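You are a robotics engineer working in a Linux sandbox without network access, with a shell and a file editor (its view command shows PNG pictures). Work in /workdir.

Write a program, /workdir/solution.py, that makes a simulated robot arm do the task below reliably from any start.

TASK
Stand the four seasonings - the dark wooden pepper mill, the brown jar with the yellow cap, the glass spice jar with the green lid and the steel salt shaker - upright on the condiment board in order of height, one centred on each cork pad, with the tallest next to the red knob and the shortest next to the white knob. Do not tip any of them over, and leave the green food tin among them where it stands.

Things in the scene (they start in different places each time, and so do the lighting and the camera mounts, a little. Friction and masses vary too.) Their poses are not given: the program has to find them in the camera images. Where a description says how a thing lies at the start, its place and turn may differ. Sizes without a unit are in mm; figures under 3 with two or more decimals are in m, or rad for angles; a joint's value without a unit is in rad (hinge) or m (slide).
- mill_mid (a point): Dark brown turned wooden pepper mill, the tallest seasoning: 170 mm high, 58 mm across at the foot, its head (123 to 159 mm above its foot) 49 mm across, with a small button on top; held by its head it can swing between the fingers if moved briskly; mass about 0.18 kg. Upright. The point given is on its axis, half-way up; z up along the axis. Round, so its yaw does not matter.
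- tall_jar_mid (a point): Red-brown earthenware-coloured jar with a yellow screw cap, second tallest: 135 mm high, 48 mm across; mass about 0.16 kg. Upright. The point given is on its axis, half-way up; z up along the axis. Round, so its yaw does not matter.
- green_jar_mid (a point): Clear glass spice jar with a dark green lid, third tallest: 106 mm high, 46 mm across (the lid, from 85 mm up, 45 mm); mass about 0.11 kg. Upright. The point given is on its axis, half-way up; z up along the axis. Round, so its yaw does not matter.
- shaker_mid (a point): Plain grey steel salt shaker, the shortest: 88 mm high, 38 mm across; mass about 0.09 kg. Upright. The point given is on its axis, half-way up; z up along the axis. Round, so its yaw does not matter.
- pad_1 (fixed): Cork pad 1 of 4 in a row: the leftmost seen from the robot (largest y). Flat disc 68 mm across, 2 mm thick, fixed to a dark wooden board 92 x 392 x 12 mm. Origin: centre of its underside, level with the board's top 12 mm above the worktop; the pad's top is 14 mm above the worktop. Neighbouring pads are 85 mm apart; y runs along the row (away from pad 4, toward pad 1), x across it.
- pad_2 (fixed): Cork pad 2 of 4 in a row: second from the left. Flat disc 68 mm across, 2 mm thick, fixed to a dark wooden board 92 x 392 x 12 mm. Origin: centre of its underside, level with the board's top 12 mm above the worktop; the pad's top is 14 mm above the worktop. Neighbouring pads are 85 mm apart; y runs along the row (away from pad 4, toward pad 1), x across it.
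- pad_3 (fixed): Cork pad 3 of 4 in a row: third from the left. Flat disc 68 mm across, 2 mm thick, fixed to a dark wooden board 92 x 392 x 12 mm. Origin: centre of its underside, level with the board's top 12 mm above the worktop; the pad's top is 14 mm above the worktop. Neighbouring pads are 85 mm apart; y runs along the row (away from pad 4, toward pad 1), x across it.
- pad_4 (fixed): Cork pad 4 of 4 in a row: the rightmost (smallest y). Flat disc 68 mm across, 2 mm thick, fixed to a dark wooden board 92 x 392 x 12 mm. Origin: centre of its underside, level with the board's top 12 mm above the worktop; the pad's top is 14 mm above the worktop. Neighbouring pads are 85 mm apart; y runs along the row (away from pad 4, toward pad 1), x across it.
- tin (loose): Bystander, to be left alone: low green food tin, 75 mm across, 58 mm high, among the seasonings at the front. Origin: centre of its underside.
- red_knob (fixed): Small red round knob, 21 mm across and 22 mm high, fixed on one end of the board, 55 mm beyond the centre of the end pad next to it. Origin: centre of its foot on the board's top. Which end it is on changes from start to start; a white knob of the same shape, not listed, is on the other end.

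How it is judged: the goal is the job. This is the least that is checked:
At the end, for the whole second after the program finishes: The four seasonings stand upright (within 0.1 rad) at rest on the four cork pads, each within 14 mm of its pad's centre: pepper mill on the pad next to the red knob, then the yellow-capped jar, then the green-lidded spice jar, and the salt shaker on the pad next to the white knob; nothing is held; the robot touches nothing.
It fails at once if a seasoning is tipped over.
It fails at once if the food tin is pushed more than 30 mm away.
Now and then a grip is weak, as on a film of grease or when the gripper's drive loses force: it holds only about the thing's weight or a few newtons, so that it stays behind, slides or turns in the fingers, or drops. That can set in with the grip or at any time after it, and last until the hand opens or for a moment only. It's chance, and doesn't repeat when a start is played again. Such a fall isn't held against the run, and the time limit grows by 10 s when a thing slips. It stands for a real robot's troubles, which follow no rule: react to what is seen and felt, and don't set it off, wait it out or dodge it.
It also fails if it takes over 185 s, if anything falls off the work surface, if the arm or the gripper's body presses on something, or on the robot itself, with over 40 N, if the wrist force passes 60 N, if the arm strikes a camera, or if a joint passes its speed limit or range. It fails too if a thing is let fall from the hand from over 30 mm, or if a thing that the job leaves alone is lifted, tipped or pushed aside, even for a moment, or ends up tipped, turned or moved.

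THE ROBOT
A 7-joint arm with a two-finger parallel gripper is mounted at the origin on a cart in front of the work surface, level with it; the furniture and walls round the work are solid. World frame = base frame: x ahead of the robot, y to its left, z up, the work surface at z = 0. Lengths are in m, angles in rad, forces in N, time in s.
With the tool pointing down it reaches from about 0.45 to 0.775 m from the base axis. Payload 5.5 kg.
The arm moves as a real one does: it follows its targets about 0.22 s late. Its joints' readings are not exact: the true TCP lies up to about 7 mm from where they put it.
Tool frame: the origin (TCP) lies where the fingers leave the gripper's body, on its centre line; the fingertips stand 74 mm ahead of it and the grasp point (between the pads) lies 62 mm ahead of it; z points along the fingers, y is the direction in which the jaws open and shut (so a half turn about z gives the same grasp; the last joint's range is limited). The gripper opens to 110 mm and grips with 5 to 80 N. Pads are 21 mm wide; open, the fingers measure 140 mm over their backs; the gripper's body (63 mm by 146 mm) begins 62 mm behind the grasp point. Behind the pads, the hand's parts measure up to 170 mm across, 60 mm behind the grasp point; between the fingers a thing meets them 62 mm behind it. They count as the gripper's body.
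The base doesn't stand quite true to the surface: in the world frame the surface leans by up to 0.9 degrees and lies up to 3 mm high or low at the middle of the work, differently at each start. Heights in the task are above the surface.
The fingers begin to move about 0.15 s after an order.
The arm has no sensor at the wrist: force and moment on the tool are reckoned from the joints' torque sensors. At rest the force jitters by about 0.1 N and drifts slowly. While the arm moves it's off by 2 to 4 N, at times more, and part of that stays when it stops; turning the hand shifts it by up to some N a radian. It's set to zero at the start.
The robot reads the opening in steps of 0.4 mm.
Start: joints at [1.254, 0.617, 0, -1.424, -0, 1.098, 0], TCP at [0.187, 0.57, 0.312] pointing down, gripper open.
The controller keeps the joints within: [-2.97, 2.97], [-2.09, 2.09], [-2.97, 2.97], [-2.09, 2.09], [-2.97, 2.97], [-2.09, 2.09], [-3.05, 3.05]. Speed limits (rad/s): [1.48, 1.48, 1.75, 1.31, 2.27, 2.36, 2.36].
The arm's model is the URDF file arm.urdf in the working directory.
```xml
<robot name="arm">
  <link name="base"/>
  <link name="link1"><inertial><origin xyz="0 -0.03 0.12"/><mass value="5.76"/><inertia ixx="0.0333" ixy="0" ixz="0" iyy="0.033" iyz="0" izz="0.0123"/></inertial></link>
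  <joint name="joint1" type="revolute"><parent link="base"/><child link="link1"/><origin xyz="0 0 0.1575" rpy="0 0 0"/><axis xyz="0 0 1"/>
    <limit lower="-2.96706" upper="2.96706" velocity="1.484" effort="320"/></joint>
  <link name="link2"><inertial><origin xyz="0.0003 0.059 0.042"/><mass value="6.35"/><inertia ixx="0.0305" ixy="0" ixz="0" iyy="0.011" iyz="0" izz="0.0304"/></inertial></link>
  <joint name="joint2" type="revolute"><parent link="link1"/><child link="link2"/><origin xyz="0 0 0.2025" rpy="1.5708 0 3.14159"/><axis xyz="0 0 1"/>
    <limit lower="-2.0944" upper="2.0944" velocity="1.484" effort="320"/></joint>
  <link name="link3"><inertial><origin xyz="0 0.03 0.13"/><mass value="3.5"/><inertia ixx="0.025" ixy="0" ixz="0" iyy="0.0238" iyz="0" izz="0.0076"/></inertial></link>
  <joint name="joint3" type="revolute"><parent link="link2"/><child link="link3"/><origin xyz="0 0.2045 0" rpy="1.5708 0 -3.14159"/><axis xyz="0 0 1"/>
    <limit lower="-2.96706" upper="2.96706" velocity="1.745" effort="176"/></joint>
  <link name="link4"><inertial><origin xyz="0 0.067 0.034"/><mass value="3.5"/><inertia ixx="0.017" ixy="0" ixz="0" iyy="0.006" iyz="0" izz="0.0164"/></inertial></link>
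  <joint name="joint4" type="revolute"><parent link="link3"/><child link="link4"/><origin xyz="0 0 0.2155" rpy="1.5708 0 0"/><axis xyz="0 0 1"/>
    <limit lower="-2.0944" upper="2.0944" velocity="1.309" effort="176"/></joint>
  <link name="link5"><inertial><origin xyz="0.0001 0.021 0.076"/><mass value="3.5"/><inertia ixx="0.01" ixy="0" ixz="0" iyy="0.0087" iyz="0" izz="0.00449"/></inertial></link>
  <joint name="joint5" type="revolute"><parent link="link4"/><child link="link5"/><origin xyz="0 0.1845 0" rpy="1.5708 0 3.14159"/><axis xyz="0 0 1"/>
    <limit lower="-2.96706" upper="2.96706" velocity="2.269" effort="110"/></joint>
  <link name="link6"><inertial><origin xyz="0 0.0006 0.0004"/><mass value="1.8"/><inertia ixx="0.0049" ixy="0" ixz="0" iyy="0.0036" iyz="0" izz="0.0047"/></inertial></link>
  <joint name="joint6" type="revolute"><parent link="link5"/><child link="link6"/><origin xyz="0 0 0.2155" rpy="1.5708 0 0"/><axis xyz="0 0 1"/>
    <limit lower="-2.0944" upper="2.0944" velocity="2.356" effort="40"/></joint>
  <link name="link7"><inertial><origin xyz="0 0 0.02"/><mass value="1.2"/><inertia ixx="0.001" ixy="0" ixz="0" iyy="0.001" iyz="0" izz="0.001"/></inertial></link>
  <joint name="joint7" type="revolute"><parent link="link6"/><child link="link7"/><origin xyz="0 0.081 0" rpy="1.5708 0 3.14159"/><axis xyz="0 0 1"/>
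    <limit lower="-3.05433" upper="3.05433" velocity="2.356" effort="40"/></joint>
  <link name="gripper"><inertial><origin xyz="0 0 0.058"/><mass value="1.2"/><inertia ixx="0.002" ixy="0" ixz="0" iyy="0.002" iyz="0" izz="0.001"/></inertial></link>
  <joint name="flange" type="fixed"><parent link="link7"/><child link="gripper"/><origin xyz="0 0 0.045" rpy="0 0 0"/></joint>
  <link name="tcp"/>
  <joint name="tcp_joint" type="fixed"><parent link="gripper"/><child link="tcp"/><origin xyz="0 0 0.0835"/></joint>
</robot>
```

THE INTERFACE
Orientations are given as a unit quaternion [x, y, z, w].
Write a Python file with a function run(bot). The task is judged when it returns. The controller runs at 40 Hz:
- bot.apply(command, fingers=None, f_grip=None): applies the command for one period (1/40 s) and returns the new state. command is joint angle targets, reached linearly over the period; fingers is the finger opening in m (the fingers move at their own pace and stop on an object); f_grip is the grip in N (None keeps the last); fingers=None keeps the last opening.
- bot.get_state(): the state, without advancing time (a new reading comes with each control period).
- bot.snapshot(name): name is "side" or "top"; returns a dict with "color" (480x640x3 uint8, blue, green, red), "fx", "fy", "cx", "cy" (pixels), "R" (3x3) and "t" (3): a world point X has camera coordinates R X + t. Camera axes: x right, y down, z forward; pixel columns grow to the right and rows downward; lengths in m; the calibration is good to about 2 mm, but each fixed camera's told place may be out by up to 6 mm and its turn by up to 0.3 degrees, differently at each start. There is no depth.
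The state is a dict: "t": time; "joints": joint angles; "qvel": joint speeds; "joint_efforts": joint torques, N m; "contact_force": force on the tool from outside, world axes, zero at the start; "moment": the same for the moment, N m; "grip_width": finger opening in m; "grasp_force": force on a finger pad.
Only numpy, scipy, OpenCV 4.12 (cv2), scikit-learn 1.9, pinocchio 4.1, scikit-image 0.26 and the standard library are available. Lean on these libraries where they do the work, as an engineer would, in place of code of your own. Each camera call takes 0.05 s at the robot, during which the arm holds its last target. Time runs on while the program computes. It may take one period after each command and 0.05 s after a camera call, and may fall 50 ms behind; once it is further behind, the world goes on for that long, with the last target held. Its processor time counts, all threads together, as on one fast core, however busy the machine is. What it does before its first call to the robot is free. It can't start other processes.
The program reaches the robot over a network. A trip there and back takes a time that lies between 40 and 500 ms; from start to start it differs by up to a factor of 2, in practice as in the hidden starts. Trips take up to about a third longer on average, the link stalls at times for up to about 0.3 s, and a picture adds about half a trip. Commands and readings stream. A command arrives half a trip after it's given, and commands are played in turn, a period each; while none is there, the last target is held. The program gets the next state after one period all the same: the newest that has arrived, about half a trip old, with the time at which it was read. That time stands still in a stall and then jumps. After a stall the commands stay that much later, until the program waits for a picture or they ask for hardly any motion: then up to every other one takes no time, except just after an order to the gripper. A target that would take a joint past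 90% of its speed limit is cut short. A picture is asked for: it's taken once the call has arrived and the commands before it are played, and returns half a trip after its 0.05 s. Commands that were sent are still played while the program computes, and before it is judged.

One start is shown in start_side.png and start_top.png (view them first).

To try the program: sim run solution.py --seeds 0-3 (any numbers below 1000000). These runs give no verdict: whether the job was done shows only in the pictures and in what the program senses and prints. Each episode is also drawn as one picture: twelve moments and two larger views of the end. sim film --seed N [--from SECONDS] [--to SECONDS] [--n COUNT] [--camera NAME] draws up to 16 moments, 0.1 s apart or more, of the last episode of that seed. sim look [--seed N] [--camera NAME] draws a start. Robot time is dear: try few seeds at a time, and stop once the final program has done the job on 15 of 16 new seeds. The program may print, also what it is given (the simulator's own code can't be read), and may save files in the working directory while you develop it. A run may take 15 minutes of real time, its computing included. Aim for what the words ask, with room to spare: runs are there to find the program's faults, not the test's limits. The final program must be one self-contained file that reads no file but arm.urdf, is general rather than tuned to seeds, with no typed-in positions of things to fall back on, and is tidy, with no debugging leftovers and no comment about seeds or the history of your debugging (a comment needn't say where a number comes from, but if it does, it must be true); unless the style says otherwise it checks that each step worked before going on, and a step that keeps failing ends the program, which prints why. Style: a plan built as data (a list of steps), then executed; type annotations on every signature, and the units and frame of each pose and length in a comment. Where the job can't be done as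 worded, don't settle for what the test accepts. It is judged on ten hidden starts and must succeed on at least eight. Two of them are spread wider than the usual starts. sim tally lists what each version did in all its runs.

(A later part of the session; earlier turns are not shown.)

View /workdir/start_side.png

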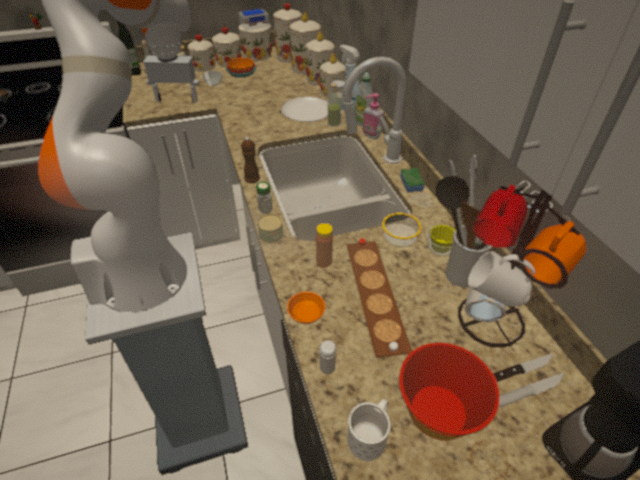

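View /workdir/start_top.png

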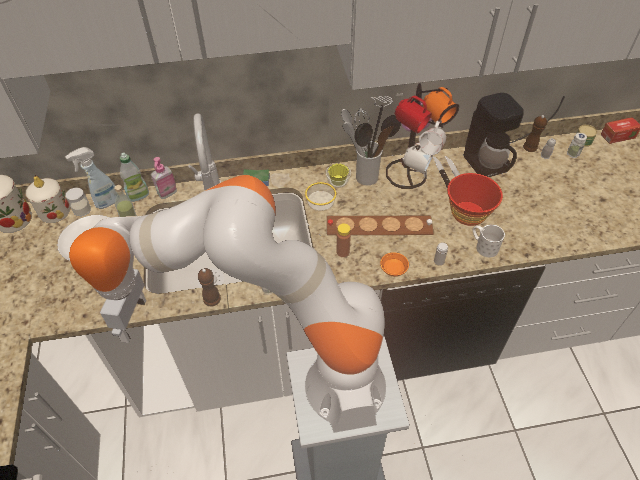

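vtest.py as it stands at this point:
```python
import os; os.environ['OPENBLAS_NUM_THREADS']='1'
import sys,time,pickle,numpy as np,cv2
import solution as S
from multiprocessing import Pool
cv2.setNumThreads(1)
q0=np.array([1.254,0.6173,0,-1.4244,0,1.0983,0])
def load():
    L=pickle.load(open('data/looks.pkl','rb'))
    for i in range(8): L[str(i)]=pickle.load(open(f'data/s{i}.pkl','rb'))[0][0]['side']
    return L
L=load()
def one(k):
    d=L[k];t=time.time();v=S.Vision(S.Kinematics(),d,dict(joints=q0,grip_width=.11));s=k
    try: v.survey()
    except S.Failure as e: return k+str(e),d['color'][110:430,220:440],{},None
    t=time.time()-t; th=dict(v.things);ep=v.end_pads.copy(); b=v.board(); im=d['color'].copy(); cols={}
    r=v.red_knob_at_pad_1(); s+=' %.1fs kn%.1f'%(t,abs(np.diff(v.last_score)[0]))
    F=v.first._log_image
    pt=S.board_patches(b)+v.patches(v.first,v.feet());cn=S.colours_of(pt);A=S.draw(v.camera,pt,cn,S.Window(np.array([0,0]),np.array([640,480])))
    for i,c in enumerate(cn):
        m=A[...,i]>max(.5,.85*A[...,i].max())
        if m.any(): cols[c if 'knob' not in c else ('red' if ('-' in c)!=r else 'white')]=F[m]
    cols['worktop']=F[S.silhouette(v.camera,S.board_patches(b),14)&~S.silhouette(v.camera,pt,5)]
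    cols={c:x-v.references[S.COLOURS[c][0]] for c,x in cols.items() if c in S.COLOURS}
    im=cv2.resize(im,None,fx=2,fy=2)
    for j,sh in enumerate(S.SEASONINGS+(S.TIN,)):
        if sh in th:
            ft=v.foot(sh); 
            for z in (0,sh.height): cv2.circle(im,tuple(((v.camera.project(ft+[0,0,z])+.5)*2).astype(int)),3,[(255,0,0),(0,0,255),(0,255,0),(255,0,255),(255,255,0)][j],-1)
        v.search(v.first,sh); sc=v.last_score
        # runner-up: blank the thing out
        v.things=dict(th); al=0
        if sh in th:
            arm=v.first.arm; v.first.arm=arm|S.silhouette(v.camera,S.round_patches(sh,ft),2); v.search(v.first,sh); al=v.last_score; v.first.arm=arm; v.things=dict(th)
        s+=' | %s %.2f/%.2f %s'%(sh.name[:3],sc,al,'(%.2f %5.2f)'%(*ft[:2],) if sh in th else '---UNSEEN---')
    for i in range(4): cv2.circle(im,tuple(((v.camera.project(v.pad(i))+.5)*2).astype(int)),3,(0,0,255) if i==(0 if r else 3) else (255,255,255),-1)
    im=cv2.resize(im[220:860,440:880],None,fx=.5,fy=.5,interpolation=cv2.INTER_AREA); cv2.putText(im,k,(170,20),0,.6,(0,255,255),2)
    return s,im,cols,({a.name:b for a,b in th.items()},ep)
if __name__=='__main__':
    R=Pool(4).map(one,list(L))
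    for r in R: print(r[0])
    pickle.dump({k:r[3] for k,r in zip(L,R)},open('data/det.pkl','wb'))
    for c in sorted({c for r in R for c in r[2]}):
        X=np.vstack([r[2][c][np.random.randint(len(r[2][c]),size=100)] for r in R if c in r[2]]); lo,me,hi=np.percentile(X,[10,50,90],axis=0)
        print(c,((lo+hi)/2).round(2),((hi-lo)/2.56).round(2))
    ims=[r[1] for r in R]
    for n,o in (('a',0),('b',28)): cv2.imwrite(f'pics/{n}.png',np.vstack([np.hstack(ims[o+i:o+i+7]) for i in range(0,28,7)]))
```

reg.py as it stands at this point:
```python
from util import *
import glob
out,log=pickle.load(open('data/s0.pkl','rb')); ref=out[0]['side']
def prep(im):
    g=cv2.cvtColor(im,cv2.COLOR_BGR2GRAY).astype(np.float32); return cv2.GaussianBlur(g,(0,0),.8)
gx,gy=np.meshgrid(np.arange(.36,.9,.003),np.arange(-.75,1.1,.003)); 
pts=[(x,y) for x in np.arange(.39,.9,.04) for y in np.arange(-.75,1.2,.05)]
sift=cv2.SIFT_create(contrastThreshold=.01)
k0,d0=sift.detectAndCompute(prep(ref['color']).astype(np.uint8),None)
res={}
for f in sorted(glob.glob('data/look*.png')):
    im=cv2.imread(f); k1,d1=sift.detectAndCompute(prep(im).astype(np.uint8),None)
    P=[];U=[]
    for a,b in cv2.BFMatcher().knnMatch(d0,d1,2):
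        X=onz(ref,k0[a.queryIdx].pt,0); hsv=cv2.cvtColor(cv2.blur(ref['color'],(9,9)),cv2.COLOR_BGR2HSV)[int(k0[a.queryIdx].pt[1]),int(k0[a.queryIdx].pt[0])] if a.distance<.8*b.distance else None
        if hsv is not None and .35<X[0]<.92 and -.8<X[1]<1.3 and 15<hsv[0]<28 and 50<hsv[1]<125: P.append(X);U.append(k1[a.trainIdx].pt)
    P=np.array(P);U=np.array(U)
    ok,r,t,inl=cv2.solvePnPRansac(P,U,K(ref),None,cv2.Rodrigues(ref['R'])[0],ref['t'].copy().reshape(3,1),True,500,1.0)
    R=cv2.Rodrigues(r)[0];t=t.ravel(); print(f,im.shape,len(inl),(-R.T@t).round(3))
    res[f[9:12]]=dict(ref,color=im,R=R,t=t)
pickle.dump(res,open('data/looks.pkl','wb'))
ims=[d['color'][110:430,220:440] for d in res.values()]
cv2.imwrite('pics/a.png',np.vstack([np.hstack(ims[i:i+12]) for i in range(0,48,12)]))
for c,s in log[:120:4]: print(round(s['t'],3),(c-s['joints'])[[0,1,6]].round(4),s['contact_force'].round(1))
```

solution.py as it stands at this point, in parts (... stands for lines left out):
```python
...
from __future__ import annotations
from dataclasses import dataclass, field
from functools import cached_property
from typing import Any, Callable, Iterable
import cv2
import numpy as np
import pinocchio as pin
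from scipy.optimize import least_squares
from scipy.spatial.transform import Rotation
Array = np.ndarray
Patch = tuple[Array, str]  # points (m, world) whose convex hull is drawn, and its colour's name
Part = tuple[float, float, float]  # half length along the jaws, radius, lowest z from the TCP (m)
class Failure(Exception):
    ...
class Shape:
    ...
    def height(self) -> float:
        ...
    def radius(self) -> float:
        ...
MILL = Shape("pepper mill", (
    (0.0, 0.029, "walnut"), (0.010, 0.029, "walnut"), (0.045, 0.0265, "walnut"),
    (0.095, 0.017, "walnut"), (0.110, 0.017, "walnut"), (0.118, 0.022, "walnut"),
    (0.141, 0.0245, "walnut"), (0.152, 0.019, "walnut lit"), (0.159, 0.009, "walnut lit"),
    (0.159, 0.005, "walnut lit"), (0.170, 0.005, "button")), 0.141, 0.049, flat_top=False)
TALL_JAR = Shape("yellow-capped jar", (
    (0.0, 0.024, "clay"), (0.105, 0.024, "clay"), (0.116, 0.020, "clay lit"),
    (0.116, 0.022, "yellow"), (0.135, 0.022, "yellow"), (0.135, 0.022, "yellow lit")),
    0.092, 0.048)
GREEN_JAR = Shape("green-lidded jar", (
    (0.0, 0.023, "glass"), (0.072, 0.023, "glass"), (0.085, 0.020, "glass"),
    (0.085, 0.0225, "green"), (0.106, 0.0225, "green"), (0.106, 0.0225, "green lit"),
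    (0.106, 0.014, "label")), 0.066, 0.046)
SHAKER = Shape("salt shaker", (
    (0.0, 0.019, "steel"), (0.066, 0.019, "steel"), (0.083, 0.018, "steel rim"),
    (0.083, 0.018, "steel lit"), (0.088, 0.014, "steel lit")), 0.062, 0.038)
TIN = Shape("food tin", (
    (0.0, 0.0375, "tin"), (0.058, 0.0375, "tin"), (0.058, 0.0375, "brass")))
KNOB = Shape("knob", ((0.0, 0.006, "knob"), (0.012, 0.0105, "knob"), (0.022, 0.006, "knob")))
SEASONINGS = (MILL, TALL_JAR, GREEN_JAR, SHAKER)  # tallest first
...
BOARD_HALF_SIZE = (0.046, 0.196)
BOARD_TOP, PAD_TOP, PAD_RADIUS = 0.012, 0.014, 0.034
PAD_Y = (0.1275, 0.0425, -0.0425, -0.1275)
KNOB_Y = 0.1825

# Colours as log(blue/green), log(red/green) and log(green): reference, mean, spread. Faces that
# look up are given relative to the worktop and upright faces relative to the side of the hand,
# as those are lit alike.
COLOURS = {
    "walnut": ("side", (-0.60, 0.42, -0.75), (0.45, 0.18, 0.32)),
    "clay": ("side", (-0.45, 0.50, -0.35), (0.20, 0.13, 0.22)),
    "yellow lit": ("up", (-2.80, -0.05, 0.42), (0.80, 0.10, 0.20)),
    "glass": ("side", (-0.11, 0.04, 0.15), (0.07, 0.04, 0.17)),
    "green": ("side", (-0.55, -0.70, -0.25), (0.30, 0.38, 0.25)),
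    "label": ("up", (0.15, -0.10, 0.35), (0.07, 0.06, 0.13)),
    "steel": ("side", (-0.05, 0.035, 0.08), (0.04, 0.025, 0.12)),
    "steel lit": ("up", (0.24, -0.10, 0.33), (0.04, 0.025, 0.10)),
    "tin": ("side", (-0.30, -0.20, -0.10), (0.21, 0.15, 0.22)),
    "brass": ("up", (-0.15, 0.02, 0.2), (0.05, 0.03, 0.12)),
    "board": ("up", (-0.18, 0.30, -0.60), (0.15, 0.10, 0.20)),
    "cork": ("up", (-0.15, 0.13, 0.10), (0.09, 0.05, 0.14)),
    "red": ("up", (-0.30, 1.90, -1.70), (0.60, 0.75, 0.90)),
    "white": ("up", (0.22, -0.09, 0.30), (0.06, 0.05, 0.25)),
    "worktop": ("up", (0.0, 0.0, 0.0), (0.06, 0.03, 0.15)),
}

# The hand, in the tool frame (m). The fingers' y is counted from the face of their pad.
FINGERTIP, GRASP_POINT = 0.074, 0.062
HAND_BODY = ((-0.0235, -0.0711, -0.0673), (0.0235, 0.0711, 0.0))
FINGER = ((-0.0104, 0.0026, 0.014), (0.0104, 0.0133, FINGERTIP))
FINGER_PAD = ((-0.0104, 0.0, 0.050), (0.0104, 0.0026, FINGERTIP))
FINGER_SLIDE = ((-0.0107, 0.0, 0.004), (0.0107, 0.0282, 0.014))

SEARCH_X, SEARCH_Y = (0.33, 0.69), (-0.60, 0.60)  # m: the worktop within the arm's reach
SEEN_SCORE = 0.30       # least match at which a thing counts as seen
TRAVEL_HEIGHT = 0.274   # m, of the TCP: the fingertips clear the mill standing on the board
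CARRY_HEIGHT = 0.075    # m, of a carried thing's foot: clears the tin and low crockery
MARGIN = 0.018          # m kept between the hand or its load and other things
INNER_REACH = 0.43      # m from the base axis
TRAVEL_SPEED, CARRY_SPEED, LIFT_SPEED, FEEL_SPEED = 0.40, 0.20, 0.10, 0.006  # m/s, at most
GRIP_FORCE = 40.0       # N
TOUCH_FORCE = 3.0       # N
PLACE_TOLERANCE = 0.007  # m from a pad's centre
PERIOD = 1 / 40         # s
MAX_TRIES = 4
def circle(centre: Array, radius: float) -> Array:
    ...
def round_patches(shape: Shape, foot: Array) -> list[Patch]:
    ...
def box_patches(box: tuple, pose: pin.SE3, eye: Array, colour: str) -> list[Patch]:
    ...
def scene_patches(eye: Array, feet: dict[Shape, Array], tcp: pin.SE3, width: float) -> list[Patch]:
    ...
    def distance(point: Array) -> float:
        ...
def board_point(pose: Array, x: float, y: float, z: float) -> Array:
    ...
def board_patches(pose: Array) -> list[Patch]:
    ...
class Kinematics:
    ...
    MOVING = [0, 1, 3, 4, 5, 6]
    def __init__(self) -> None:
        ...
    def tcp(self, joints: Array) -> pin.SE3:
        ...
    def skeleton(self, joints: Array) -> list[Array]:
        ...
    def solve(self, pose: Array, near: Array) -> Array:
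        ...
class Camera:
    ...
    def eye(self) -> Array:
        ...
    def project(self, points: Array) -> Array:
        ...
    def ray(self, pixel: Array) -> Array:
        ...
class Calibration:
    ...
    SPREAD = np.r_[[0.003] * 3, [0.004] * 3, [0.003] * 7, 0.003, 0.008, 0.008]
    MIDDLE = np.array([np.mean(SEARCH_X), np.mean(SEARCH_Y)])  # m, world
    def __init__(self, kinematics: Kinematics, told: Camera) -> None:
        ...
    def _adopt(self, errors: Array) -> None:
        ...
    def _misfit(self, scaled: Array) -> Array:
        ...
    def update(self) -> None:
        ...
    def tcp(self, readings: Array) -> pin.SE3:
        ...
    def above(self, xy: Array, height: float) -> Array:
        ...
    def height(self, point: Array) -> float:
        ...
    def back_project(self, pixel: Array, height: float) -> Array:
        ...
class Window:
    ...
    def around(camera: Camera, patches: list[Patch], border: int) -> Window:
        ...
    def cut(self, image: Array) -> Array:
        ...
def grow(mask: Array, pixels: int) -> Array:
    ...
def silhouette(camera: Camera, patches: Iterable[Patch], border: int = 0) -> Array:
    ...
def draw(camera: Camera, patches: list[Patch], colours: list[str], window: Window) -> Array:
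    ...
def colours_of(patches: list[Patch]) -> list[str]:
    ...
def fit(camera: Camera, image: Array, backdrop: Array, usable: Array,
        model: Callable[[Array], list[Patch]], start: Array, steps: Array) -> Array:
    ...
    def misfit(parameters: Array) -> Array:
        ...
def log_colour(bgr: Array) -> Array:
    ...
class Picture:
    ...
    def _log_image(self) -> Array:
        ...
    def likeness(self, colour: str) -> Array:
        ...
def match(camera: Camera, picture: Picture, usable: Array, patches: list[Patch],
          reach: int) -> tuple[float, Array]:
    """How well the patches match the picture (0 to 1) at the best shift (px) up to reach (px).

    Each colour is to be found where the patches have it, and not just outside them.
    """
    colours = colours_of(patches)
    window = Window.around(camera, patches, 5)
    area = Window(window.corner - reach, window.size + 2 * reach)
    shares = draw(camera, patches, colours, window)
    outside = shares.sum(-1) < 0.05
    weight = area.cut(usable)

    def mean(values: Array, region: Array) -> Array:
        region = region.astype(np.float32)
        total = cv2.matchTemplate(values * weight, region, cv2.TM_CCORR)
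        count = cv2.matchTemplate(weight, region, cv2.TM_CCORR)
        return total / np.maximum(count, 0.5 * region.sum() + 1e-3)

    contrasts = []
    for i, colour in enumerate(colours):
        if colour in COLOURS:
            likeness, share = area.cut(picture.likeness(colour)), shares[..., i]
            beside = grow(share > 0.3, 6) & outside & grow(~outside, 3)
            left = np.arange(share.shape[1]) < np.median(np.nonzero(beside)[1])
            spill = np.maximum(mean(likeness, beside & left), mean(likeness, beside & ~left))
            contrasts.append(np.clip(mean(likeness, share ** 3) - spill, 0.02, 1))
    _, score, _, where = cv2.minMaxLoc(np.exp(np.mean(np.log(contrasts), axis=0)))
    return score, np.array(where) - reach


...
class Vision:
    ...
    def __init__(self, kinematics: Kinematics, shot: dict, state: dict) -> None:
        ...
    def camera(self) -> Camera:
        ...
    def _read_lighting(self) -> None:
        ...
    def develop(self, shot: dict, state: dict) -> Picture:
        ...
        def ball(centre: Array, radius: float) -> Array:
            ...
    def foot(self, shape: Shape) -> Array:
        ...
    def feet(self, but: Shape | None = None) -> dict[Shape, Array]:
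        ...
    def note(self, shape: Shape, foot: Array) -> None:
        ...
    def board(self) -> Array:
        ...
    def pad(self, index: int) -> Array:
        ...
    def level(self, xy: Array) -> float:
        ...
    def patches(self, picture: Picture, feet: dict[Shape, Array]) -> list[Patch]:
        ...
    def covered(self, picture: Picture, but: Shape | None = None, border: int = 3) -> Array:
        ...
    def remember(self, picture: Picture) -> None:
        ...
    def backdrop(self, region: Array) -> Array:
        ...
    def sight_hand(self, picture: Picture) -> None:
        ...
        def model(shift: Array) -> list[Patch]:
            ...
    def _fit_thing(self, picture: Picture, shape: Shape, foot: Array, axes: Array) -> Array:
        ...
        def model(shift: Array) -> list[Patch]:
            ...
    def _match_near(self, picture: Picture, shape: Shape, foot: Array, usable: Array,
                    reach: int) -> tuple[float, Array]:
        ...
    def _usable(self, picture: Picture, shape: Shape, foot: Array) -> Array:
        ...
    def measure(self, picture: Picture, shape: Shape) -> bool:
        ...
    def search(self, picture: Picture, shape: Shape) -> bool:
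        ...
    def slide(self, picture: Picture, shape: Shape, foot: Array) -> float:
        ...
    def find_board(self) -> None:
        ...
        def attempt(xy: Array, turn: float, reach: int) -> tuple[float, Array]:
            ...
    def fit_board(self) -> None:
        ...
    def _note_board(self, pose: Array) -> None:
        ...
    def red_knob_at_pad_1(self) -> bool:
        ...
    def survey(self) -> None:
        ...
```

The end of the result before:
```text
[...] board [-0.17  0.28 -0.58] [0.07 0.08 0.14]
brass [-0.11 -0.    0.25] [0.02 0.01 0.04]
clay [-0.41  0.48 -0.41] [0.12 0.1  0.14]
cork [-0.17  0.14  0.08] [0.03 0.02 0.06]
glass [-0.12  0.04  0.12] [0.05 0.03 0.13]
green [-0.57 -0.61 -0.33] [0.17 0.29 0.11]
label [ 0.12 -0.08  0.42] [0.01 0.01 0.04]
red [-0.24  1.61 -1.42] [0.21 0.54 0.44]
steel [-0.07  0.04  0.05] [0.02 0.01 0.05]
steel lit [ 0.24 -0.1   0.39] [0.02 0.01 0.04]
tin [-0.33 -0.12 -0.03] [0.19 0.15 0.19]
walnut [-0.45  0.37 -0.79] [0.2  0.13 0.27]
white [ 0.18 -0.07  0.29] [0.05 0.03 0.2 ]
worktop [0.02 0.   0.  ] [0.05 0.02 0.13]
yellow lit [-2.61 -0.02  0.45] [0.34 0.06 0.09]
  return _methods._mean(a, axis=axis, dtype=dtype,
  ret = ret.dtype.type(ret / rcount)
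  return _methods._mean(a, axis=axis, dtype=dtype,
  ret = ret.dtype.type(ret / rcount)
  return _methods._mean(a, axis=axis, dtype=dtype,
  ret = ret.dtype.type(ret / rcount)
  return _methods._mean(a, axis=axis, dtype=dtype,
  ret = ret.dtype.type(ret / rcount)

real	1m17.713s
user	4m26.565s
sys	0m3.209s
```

```bash
cd /workdir; python - <<'E'
s=open('solution.py').read()
a=s.index('COLOURS = {');b=s.index('}',a)
s=s[:a]+'''COLOURS = {
    "walnut": ("side", (-0.45, 0.35, -0.75), (0.30, 0.17, 0.33)),
    "walnut lit": ("up", (-0.25, 0.28, -0.75), (0.30, 0.15, 0.28)),
    "clay": ("side", (-0.41, 0.48, -0.40), (0.16, 0.12, 0.20)),
    "yellow lit": ("up", (-2.50, -0.02, 0.45), (0.70, 0.09, 0.16)),
    "glass": ("side", (-0.12, 0.04, 0.12), (0.07, 0.04, 0.17)),
    "green": ("side", (-0.55, -0.62, -0.30), (0.25, 0.32, 0.22)),
    "label": ("up", (0.10, -0.10, 0.38), (0.06, 0.06, 0.12)),
    "steel": ("side", (-0.065, 0.04, 0.06), (0.035, 0.022, 0.10)),
    "steel lit": ("up", (0.24, -0.10, 0.36), (0.035, 0.022, 0.09)),
    "tin": ("side", (-0.30, -0.15, -0.05), (0.21, 0.15, 0.22)),
    "brass": ("up", (-0.11, 0.00, 0.25), (0.03, 0.02, 0.06)),
    "board": ("up", (-0.17, 0.28, -0.58), (0.12, 0.10, 0.18)),
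    "cork": ("up", (-0.17, 0.14, 0.08), (0.06, 0.04, 0.10)),
    "red": ("up", (-0.25, 1.60, -1.40), (0.45, 0.65, 0.70)),
    "white": ("up", (0.20, -0.08, 0.30), (0.06, 0.05, 0.22)),
    "worktop": ("up", (0.0, 0.0, 0.0), (0.06, 0.03, 0.15)),
}
UNBOUNDED = ("glass", "label", "tin")  # colours that need not stand out from the background'''+s[b+1:]
s=s.replace('''            beside = grow(share > 0.3, 6) & outside & grow(~outside, 3)
            left = np.arange(share.shape[1]) < np.median(np.nonzero(beside)[1])
            spill = np.maximum(mean(likeness, beside & left), mean(likeness, beside & ~left))
            contrasts.append(np.clip(mean(likeness, share ** 3) - spill, 0.02, 1))
''','''            contrast = mean(likeness, share ** 3)
            beside = grow(share > 0.3, 5) & fringe
            if colour not in UNBOUNDED and beside.any():
                left = np.arange(share.shape[1]) < np.median(np.nonzero(beside)[1])
                contrast -= np.maximum(mean(likeness, beside & left),
                                       mean(likeness, beside & ~left))
            contrasts.append(np.clip(contrast, 0.02, 1))
''').replace("    outside = shares.sum(-1) < 0.05\n","    drawn = shares.sum(-1) > 0.05\n    fringe = grow(drawn, 3) & ~drawn\n")
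open('solution.py','w').write(s)
E
time python vtest.py
```

```text
100 2.4s kn0.9 | pep 0.65/0.31 (0.41 -0.47) | yel 0.70/0.08 (0.44 -0.12) | gre 0.76/0.28 (0.40  0.27) | sal 0.72/0.16 (0.38  0.35) | foo 0.65/0.10 (0.40  0.06)
101 2.2s kn1.2 | pep 0.63/0.29 (0.39  0.31) | yel 0.74/0.10 (0.40 -0.37) | gre 0.74/0.26 (0.39  0.21) | sal 0.77/0.21 (0.42 -0.13) | foo 0.69/0.11 (0.39  0.06)
102 2.5s kn1.0 | pep 0.16/0.00 ---UNSEEN--- | yel 0.56/0.08 (0.38  0.31) | gre 0.67/0.23 (0.44 -0.10) | sal 0.71/0.26 (0.40 -0.35) | foo 0.66/0.10 (0.39  0.06)
103 2.3s kn1.1 | pep 0.67/0.17 (0.46 -0.06) | yel 0.65/0.08 (0.39  0.27) | gre 0.74/0.27 (0.49 -0.43) | sal 0.75/0.23 (0.39  0.18) | foo 0.68/0.10 (0.39  0.07)
104 2.4s kn1.2 | pep 0.69/0.34 (0.47 -0.05) | yel 0.77/0.10 (0.44 -0.30) | gre 0.76/0.25 (0.39  0.17) | sal 0.84/0.35 (0.38  0.29) | foo 0.69/0.10 (0.38  0.06)
105 2.5s kn1.2 | pep 0.63/0.38 (0.39  0.26) | yel 0.72/0.09 (0.44 -0.08) | gre 0.54/0.26 (0.39  0.35) | sal 0.82/0.24 (0.51 -0.44) | foo 0.68/0.10 (0.39  0.06)
106 2.4s kn1.1 | pep 0.64/0.30 (0.41  0.16) | yel 0.75/0.08 (0.46 -0.18) | gre 0.77/0.32 (0.44 -0.29) | sal 0.74/0.09 (0.38  0.38) | foo 0.62/0.13 (0.39  0.07)
107 2.5s kn1.2 | pep 0.68/0.28 (0.39  0.31) | yel 0.75/0.08 (0.39 -0.35) | gre 0.78/0.27 (0.38  0.19) | sal 0.79/0.20 (0.41 -0.13) | foo 0.70/0.10 (0.38  0.06)
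108 2.4s kn1.1 | pep 0.61/0.24 (0.46 -0.06) | yel 0.79/0.10 (0.39 -0.36) | gre 0.76/0.26 (0.41  0.20) | sal 0.79/0.26 (0.39  0.38) | foo 0.65/0.11 (0.38  0.07)
109 2.5s kn1.2 | pep 0.61/0.19 (0.38  0.17) | yel 0.69/0.08 (0.46 -0.49) | gre 0.72/0.25 (0.39  0.41) | sal 0.82/0.22 (0.44 -0.12) | foo 0.66/0.12 (0.39  0.06)
110 2.3s kn1.3 | pep 0.63/0.27 (0.50 -0.18) | yel 0.78/0.09 (0.39  0.27) | gre 0.74/0.25 (0.40  0.17) | sal 0.62/0.34 (0.41 -0.35) | foo 0.37/0.12 (0.39  0.07)
111 2.3s kn1.2 | pep 0.54/0.29 (0.39  0.39) | yel 0.59/0.07 (0.45 -0.05) | gre 0.69/0.22 (0.39  0.29) | sal 0.70/0.14 (0.39 -0.34) | foo 0.63/0.13 (0.39  0.06)
112 2.5s kn1.0 | pep 0.57/0.26 (0.39  0.24) | yel 0.65/0.09 (0.43 -0.49) | gre 0.48/0.27 (0.41  0.40) | sal 0.59/0.21 (0.45 -0.01) | foo 0.64/0.12 (0.39  0.07)
113 2.4s kn1.3 | pep 0.63/0.34 (0.39  0.31) | yel 0.69/0.10 (0.45 -0.07) | gre 0.76/0.27 (0.39 -0.47) | sal 0.73/0.24 (0.39  0.23) | foo 0.67/0.10 (0.39  0.06)
114 2.5s kn1.1 | pep 0.63/0.17 (0.49 -0.49) | yel 0.68/0.07 (0.40  0.31) | gre 0.73/0.30 (0.52 -0.19) | sal 0.74/0.20 (0.39  0.22) | foo 0.64/0.11 (0.38  0.07)
115 2.4s kn1.1 | pep 0.64/0.41 (0.40  0.29) | yel 0.70/0.08 (0.51 -0.07) | gre 0.70/0.29 (0.40  0.12) | sal 0.77/0.18 (0.51 -0.47) | foo 0.76/0.10 (0.43 -0.01)
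116 2.1s kn1.0 | pep 0.60/0.28 (0.39  0.30) | yel 0.73/0.10 (0.43 -0.10) | gre 0.75/0.29 (0.45 -0.45) | sal 0.75/0.19 (0.38  0.21) | foo 0.70/0.12 (0.39  0.06)
117 2.4s kn1.3 | pep 0.61/0.35 (0.46 -0.12) | yel 0.70/0.07 (0.39  0.21) | gre 0.64/0.20 (0.40  0.35) | sal 0.76/0.20 (0.40 -0.42) | foo 0.69/0.10 (0.38  0.07)
118 2.3s kn1.0 | pep 0.61/0.15 (0.40  0.28) | yel 0.67/0.09 (0.38 -0.45) | gre 0.79/0.26 (0.40  0.19) | sal 0.80/0.17 (0.44 -0.12) | foo 0.68/0.10 (0.39  0.06)
119 2.4s kn1.3 | pep 0.62/0.31 (0.47 -0.33) | yel 0.72/0.10 (0.39  0.28) | gre 0.75/0.25 (0.51 -0.11) | sal 0.24/0.00 ---UNSEEN--- | foo 0.68/0.11 (0.39  0.07)
120 2.2s kn1.1 | pep 0.62/0.28 (0.41 -0.09) | yel 0.67/0.09 (0.39  0.32) | gre 0.75/0.27 (0.45 -0.30) | sal 0.24/0.00 ---UNSEEN--- | foo 0.66/0.11 (0.38  0.06)
121 2.2s kn1.2 | pep 0.76/0.38 (0.40  0.19) | yel 0.76/0.08 (0.43 -0.04) | gre 0.72/0.25 (0.45 -0.44) | sal 0.17/0.00 ---UNSEEN--- | foo 0.66/0.12 (0.39  0.07)
122 2.4s kn1.1 | pep 0.38/0.22 (0.40  0.29) | yel 0.78/0.09 (0.39  0.20) | gre 0.73/0.26 (0.43 -0.06) | sal 0.77/0.20 (0.41 -0.44) | foo 0.70/0.12 (0.39  0.07)
123 2.3s kn1.1 | pep 0.58/0.31 (0.40  0.38) | yel 0.76/0.09 (0.39  0.17) | gre 0.73/0.28 (0.39 -0.35) | sal 0.74/0.29 (0.42 -0.06) | foo 0.62/0.14 (0.38  0.07)
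124 2.3s kn0.8 | pep 0.73/0.51 (0.39  0.33) | yel 0.75/0.05 (0.41  0.20) | gre 0.67/0.28 (0.43 -0.12) | sal 0.73/0.23 (0.45 -0.37) | foo 0.66/0.10 (0.39  0.07)
125 2.4s kn1.0 | pep 0.62/0.23 (0.39  0.26) | yel 0.65/0.08 (0.46 -0.40) | gre 0.74/0.29 (0.38  0.41) | sal 0.72/0.19 (0.43 -0.13) | foo 0.68/0.10 (0.39  0.07)
126 2.7s kn1.1 | pep 0.63/0.33 (0.40  0.16) | yel 0.64/0.08 (0.41 -0.09) | gre 0.74/0.25 (0.52 -0.45) | sal 0.79/0.22 (0.38  0.45) | foo 0.67/0.11 (0.39  0.06)
127 2.4s kn1.4 | pep 0.59/0.37 (0.44 -0.47) | yel 0.68/0.08 (0.39  0.42) | gre 0.75/0.24 (0.45 -0.07) | sal 0.84/0.25 (0.39  0.23) | foo 0.70/0.10 (0.40  0.07)
128 2.2s kn1.2 | pep 0.68/0.28 (0.44 -0.15) | yel 0.71/0.09 (0.38  0.19) | gre 0.73/0.28 (0.39  0.40) | sal 0.70/0.13 (0.40 -0.45) | foo 0.62/0.11 (0.38  0.07)
129 2.4s kn1.1 | pep 0.54/0.42 (0.40  0.18) | yel 0.61/0.08 (0.40  0.39) | gre 0.76/0.23 (0.43 -0.08) | sal 0.80/0.27 (0.41 -0.37) | foo 0.74/0.10 (0.38  0.07)
130 2.4s kn1.3 | pep 0.56/0.19 (0.49 -0.10) | yel 0.67/0.08 (0.39  0.29) | gre 0.68/0.20 (0.44 -0.37) | sal 0.82/0.27 (0.38  0.22) | foo 0.72/0.10 (0.40  0.07)
131 2.4s kn0.9 | pep 0.64/0.31 (0.49 -0.18) | yel 0.69/0.09 (0.40 -0.34) | gre 0.77/0.29 (0.40  0.41) | sal 0.72/0.18 (0.40  0.25) | foo 0.62/0.11 (0.39  0.07)
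132 2.7s kn1.2 | pep 0.42/0.42 (0.47 -0.35) | yel 0.82/0.07 (0.39  0.29) | gre 0.77/0.20 (0.41  0.16) | sal 0.77/0.19 (0.42 -0.09) | foo 0.69/0.13 (0.39  0.06)
133 2.3s kn1.3 | pep 0.48/0.23 (0.41  0.36) | yel 0.61/0.04 (0.43 -0.30) | gre 0.65/0.25 (0.40  0.17) | sal 0.82/0.25 (0.46 -0.11) | foo 0.59/0.12 (0.39  0.06)
134 2.3s kn1.1 | pep 0.47/0.35 (0.40  0.27) | yel 0.54/0.10 (0.40  0.38) | gre 0.72/0.33 (0.38 -0.48) | sal 0.68/0.13 (0.45 -0.04) | foo 0.65/0.12 (0.38  0.06)
135 2.6s kn1.2 | pep 0.62/0.16 (0.39 -0.36) | yel 0.77/0.10 (0.40  0.31) | gre 0.72/0.25 (0.43 -0.05) | sal 0.34/0.29 (0.40  0.21) | foo 0.30/0.14 (0.39  0.07)
136 2.4s kn0.8 | pep 0.44/0.37 (0.39  0.22) | yel 0.70/0.06 (0.40  0.42) | gre 0.72/0.26 (0.48 -0.31) | sal 0.75/0.09 (0.49 -0.19) | foo 0.63/0.09 (0.39  0.06)
137 2.4s kn0.9 | pep 0.53/0.36 (0.39  0.28) | yel 0.55/0.05 (0.43 -0.13) | gre 0.68/0.25 (0.38  0.39) | sal 0.77/0.16 (0.47 -0.41) | foo 0.69/0.10 (0.38  0.07)
138 2.4s kn1.3 | pep 0.59/0.23 (0.41  0.31) | yel 0.64/0.08 (0.42 -0.10) | gre 0.70/0.28 (0.38  0.23) | sal 0.78/0.22 (0.44 -0.33) | foo 0.61/0.12 (0.39  0.07)
139 2.5s kn1.1 | pep 0.59/0.14 (0.40  0.28) | yel 0.71/0.10 (0.40  0.16) | gre 0.73/0.26 (0.49 -0.44) | sal 0.78/0.13 (0.45 -0.08) | foo 0.67/0.13 (0.40  0.06)
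140 2.4s kn1.3 | pep 0.64/0.28 (0.39  0.33) | yel 0.75/0.09 (0.40 -0.28) | gre 0.77/0.23 (0.52 -0.04) | sal 0.74/0.36 (0.39  0.22) | foo 0.72/0.09 (0.39  0.06)
141 2.6s kn1.0 | pep 0.50/0.39 (0.44 -0.46) | yel 0.69/0.11 (0.39  0.22) | gre 0.70/0.18 (0.39  0.40) | sal 0.61/0.32 (0.43 -0.09) | foo 0.48/0.10 (0.40  0.06)
142 2.7s kn1.1 | pep 0.64/0.37 (0.39  0.31) | yel 0.69/0.06 (0.44 -0.07) | gre 0.75/0.24 (0.42 -0.40) | sal 0.19/0.00 ---UNSEEN--- | foo 0.70/0.10 (0.38  0.06)
143 2.7s kn1.3 | pep 0.67/0.35 (0.39  0.32) | yel 0.73/0.08 (0.42 -0.03) | gre 0.70/0.27 (0.40  0.16) | sal 0.78/0.13 (0.51 -0.46) | foo 0.60/0.10 (0.40  0.06)
144 2.5s kn0.6 | pep 0.54/0.26 (0.40  0.34) | yel 0.74/0.10 (0.50 -0.48) | gre 0.73/0.27 (0.39  0.24) | sal 0.79/0.19 (0.46 -0.06) | foo 0.64/0.10 (0.38  0.06)
145 2.3s kn0.9 | pep 0.66/0.31 (0.41  0.32) | yel 0.68/0.07 (0.39 -0.43) | gre 0.69/0.30 (0.52 -0.08) | sal 0.62/0.20 (0.41  0.20) | foo 0.71/0.08 (0.38  0.07)
146 2.5s kn1.3 | pep 0.63/0.20 (0.39  0.33) | yel 0.71/0.09 (0.40  0.16) | gre 0.71/0.22 (0.46 -0.14) | sal 0.62/0.32 (0.39 -0.41) | foo 0.64/0.10 (0.38  0.06)
147 2.7s kn1.0 | pep 0.49/0.18 (0.48 -0.29) | yel 0.66/0.07 (0.39  0.26) | gre 0.72/0.28 (0.39  0.17) | sal 0.81/0.19 (0.44 -0.07) | foo 0.69/0.11 (0.39  0.06)
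0 2.5s kn1.3 | pep 0.66/0.43 (0.42 -0.39) | yel 0.79/0.09 (0.38  0.24) | gre 0.75/0.28 (0.49 -0.05) | sal 0.54/0.26 (0.38  0.36) | foo 0.65/0.10 (0.39  0.06)
1 2.3s kn1.3 | pep 0.62/0.34 (0.39  0.22) | yel 0.71/0.09 (0.45 -0.05) | gre 0.61/0.23 (0.41  0.39) | sal 0.77/0.29 (0.48 -0.42) | foo 0.66/0.12 (0.40  0.06)
2 2.4s kn1.2 | pep 0.60/0.36 (0.42 -0.08) | yel 0.73/0.10 (0.41  0.31) | gre 0.63/0.31 (0.40  0.41) | sal 0.58/0.20 (0.40 -0.40) | foo 0.32/0.13 (0.40  0.05)
3 2.7s kn1.1 | pep 0.67/0.38 (0.44 -0.08) | yel 0.74/0.07 (0.43 -0.36) | gre 0.75/0.28 (0.39  0.27) | sal 0.65/0.20 (0.40  0.20) | foo 0.63/0.10 (0.40  0.05)
4 2.6s kn1.1 | pep 0.61/0.13 (0.47 -0.48) | yel 0.66/0.06 (0.40  0.18) | gre 0.63/0.26 (0.40  0.30) | sal 0.72/0.20 (0.43 -0.05) | foo 0.72/0.10 (0.39  0.06)
5 2.5s kn1.2 | pep 0.64/0.30 (0.45 -0.36) | yel 0.68/0.08 (0.39  0.30) | gre 0.68/0.27 (0.41 -0.06) | sal 0.16/0.00 ---UNSEEN--- | foo 0.69/0.10 (0.39  0.07)
6 2.4s kn1.3 | pep 0.65/0.30 (0.41  0.43) | yel 0.74/0.08 (0.42 -0.10) | gre 0.72/0.26 (0.53 -0.22) | sal 0.71/0.21 (0.40  0.20) | foo 0.64/0.11 (0.40  0.08)
7 2.5s kn1.2 | pep 0.79/0.14 (0.43 -0.07) | yel 0.76/0.08 (0.39  0.18) | gre 0.76/0.24 (0.40  0.37) | sal 0.81/0.23 (0.44 -0.45) | foo 0.72/0.10 (0.38  0.07)
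board [-0.17  0.27 -0.57] [0.07 0.09 0.15]
brass [-0.11 -0.    0.25] [0.02 0.01 0.05]
clay [-0.41  0.48 -0.41] [0.12 0.1  0.14]
cork [-0.17  0.14  0.08] [0.03 0.02 0.07]
glass [-0.12  0.04  0.11] [0.05 0.03 0.13]
green [-0.55 -0.61 -0.33] [0.17 0.29 0.11]
label [ 0.12 -0.08  0.43] [0.01 0.01 0.04]
red [-0.24  1.62 -1.42] [0.22 0.53 0.44]
steel [-0.07  0.05  0.05] [0.02 0.01 0.06]
steel lit [ 0.24 -0.1   0.39] [0.02 0.01 0.04]
tin [-0.32 -0.12 -0.02] [0.18 0.15 0.19]
walnut [-0.45  0.37 -0.79] [0.19 0.13 0.27]
walnut lit [-0.32  0.32 -0.82] [0.19 0.09 0.17]
white [ 0.18 -0.07  0.3 ] [0.05 0.03 0.2 ]
worktop [ 0.02  0.   -0.  ] [0.05 0.02 0.13]
yellow lit [-2.6  -0.01  0.45] [0.34 0.06 0.08]

real	1m13.491s
user	4m14.681s
sys	0m3.093s
```

```bash
cd /workdir; cat > shapefit.py <<'E'
import os; os.environ['OPENBLAS_NUM_THREADS']='1'
import sys,pickle,numpy as np,cv2,solution as S,vtest
from multiprocessing import Pool
det=pickle.load(open('data/det.pkl','rb')); kin=S.Kinematics()
def mk(name,p):
    p=p/1000
    if name=='pepper mill': b=((0,.029,'a'),(p[0],.029,'a'),(p[1],p[2],'b'),(.045,p[3],'c'),(.07,p[4],'d'),(p[5],p[6],'d'),(p[7],p[6],'e'),(p[8],p[9],'e'),(.123,p[10],'f'),(.14,p[11],'g'),(.152,p[12],'h'),(.159,p[13],'i'),(.159,p[14],'i'),(.165,p[14],'j'),(.17,p[15],'k'))
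    if name=='yellow-capped jar': b=((0,p[0],'a'),(p[1],p[0],'a'),(p[2],p[3],'b'),(p[2],p[4],'c'),(.135,p[4],'c'),(.135,p[4],'d'))
    if name=='green-lidded jar': b=((0,p[0],'a'),(p[1],p[0],'a'),(.085,p[2],'b'),(.085,p[3],'c'),(p[4],p[3],'c'),(.106,p[5],'d'),(.106,p[6],'e'))
    if name=='salt shaker': b=((0,p[0],'a'),(p[1],p[0],'a'),(p[2],p[3],'b'),(p[4],p[5],'c'),(.088,p[6],'d'))
    return S.Shape(name,b)
P0={'pepper mill':[8,16,26,26.5,23,95,17,108,116,22,22,24.5,19,9,5,4],'yellow-capped jar':[24,105,116,20,22],'green-lidded jar':[23,72,20,22.5,103,21,14],'salt shaker':[19,64,68,18,82,18,14]}
def gn(f,x,st,it,lam=50):
    for _ in range(it):
        r=f(x);J=np.stack([(f(x+e)-f(x-e))/2 for e in np.diag(st)],1);x=x-st*np.linalg.solve(J.T@J+np.eye(len(x))*lam,J.T@r)
    return x
def job(name):
    cv2.setNumThreads(1); obs=[];p=np.array(P0[name],float)
    for k,d in vtest.L.items():
        th=det[k][0]
        if name not in th or th[name][0][1]<235: continue
        v=S.Vision(kin,d,dict(joints=vtest.q0,grip_width=.11)); sh=mk(name,p); v.things[sh]=th[name]; f=v.foot(sh); cam=v.camera
        pt=S.round_patches(sh,f); w=S.Window.around(cam,pt,6)
        B=cv2.inpaint(d['color'],S.silhouette(cam,pt,2).astype(np.uint8),3,cv2.INPAINT_TELEA)
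        obs.append(dict(cam=cam,f=f,w=w,I=w.cut(d['color']),B=w.cut(B),s=np.zeros(2)))
    def res(o,p,s,show=False):
        pt=S.round_patches(mk(name,p),o['f']+np.r_[s,0]/1000);A=S.draw(o['cam'],pt,S.colours_of(pt),o['w']);a=A.reshape(-1,A.shape[-1])
        Y=(o['I']-(1-A.sum(-1))[...,None]*o['B']).reshape(-1,3);c=np.linalg.solve(a.T@a+.2*np.eye(a.shape[1]),a.T@Y+.2*o['I'].mean((0,1)));r=(Y-a@c)
        if show: return cv2.resize(np.vstack([o['I'],o['I']-r.reshape(o['I'].shape)]),(130,480),interpolation=cv2.INTER_CUBIC)
        return r.ravel()/(1+(r.ravel()/20)**2)**.25
    for it in range(14):
        for o in obs: o['s']=gn(lambda s:res(o,p,s),o['s'],np.array([1.5,1.5]),2)
        p=gn(lambda p:np.concatenate([res(o,p,o['s']) for o in obs]),p,np.ones(len(p)),1,2000)
    print(name,len(obs),p.round(1),np.mean([o['s'] for o in obs],0),np.std([o['s'] for o in obs],0))
    return np.hstack([res(o,p,o['s'],True) for o in obs[:16]])
ims=Pool(4).map(job,list(P0)); cv2.imwrite('pics/a.png',np.clip(np.vstack(ims)*1.3,0,255).astype(np.uint8))
E
time python shapefit.py
```

View /workdir/pics/a.png

```text
yellow-capped jar 29 [ 22.4 102.2 120.8  19.6  21.5] [-0.06111512 -0.05106433] [0.23458123 0.39697213]
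salt shaker 33 [18.8 67.  70.9 19.3 82.2 16.7 14.2] [ 0.02420626 -0.11592938] [0.23334318 0.30797365]
green-lidded jar 27 [ 22.   57.3  15.7  21.7 101.   20.7  14.9] [-0.0485677  -0.21716529] [0.12651125 0.19772683]
pepper mill 22 [  3.4  20.5  26.1  25.1  18.3  84.   18.1 107.4 112.2  22.9  21.9  23.9
  17.5   9.1   5.9   3.5] [-0.54039449 -1.3656209 ] [0.46950699 1.28079218]

real	0m18.001s
user	0m32.996s
sys	0m0.957s
```

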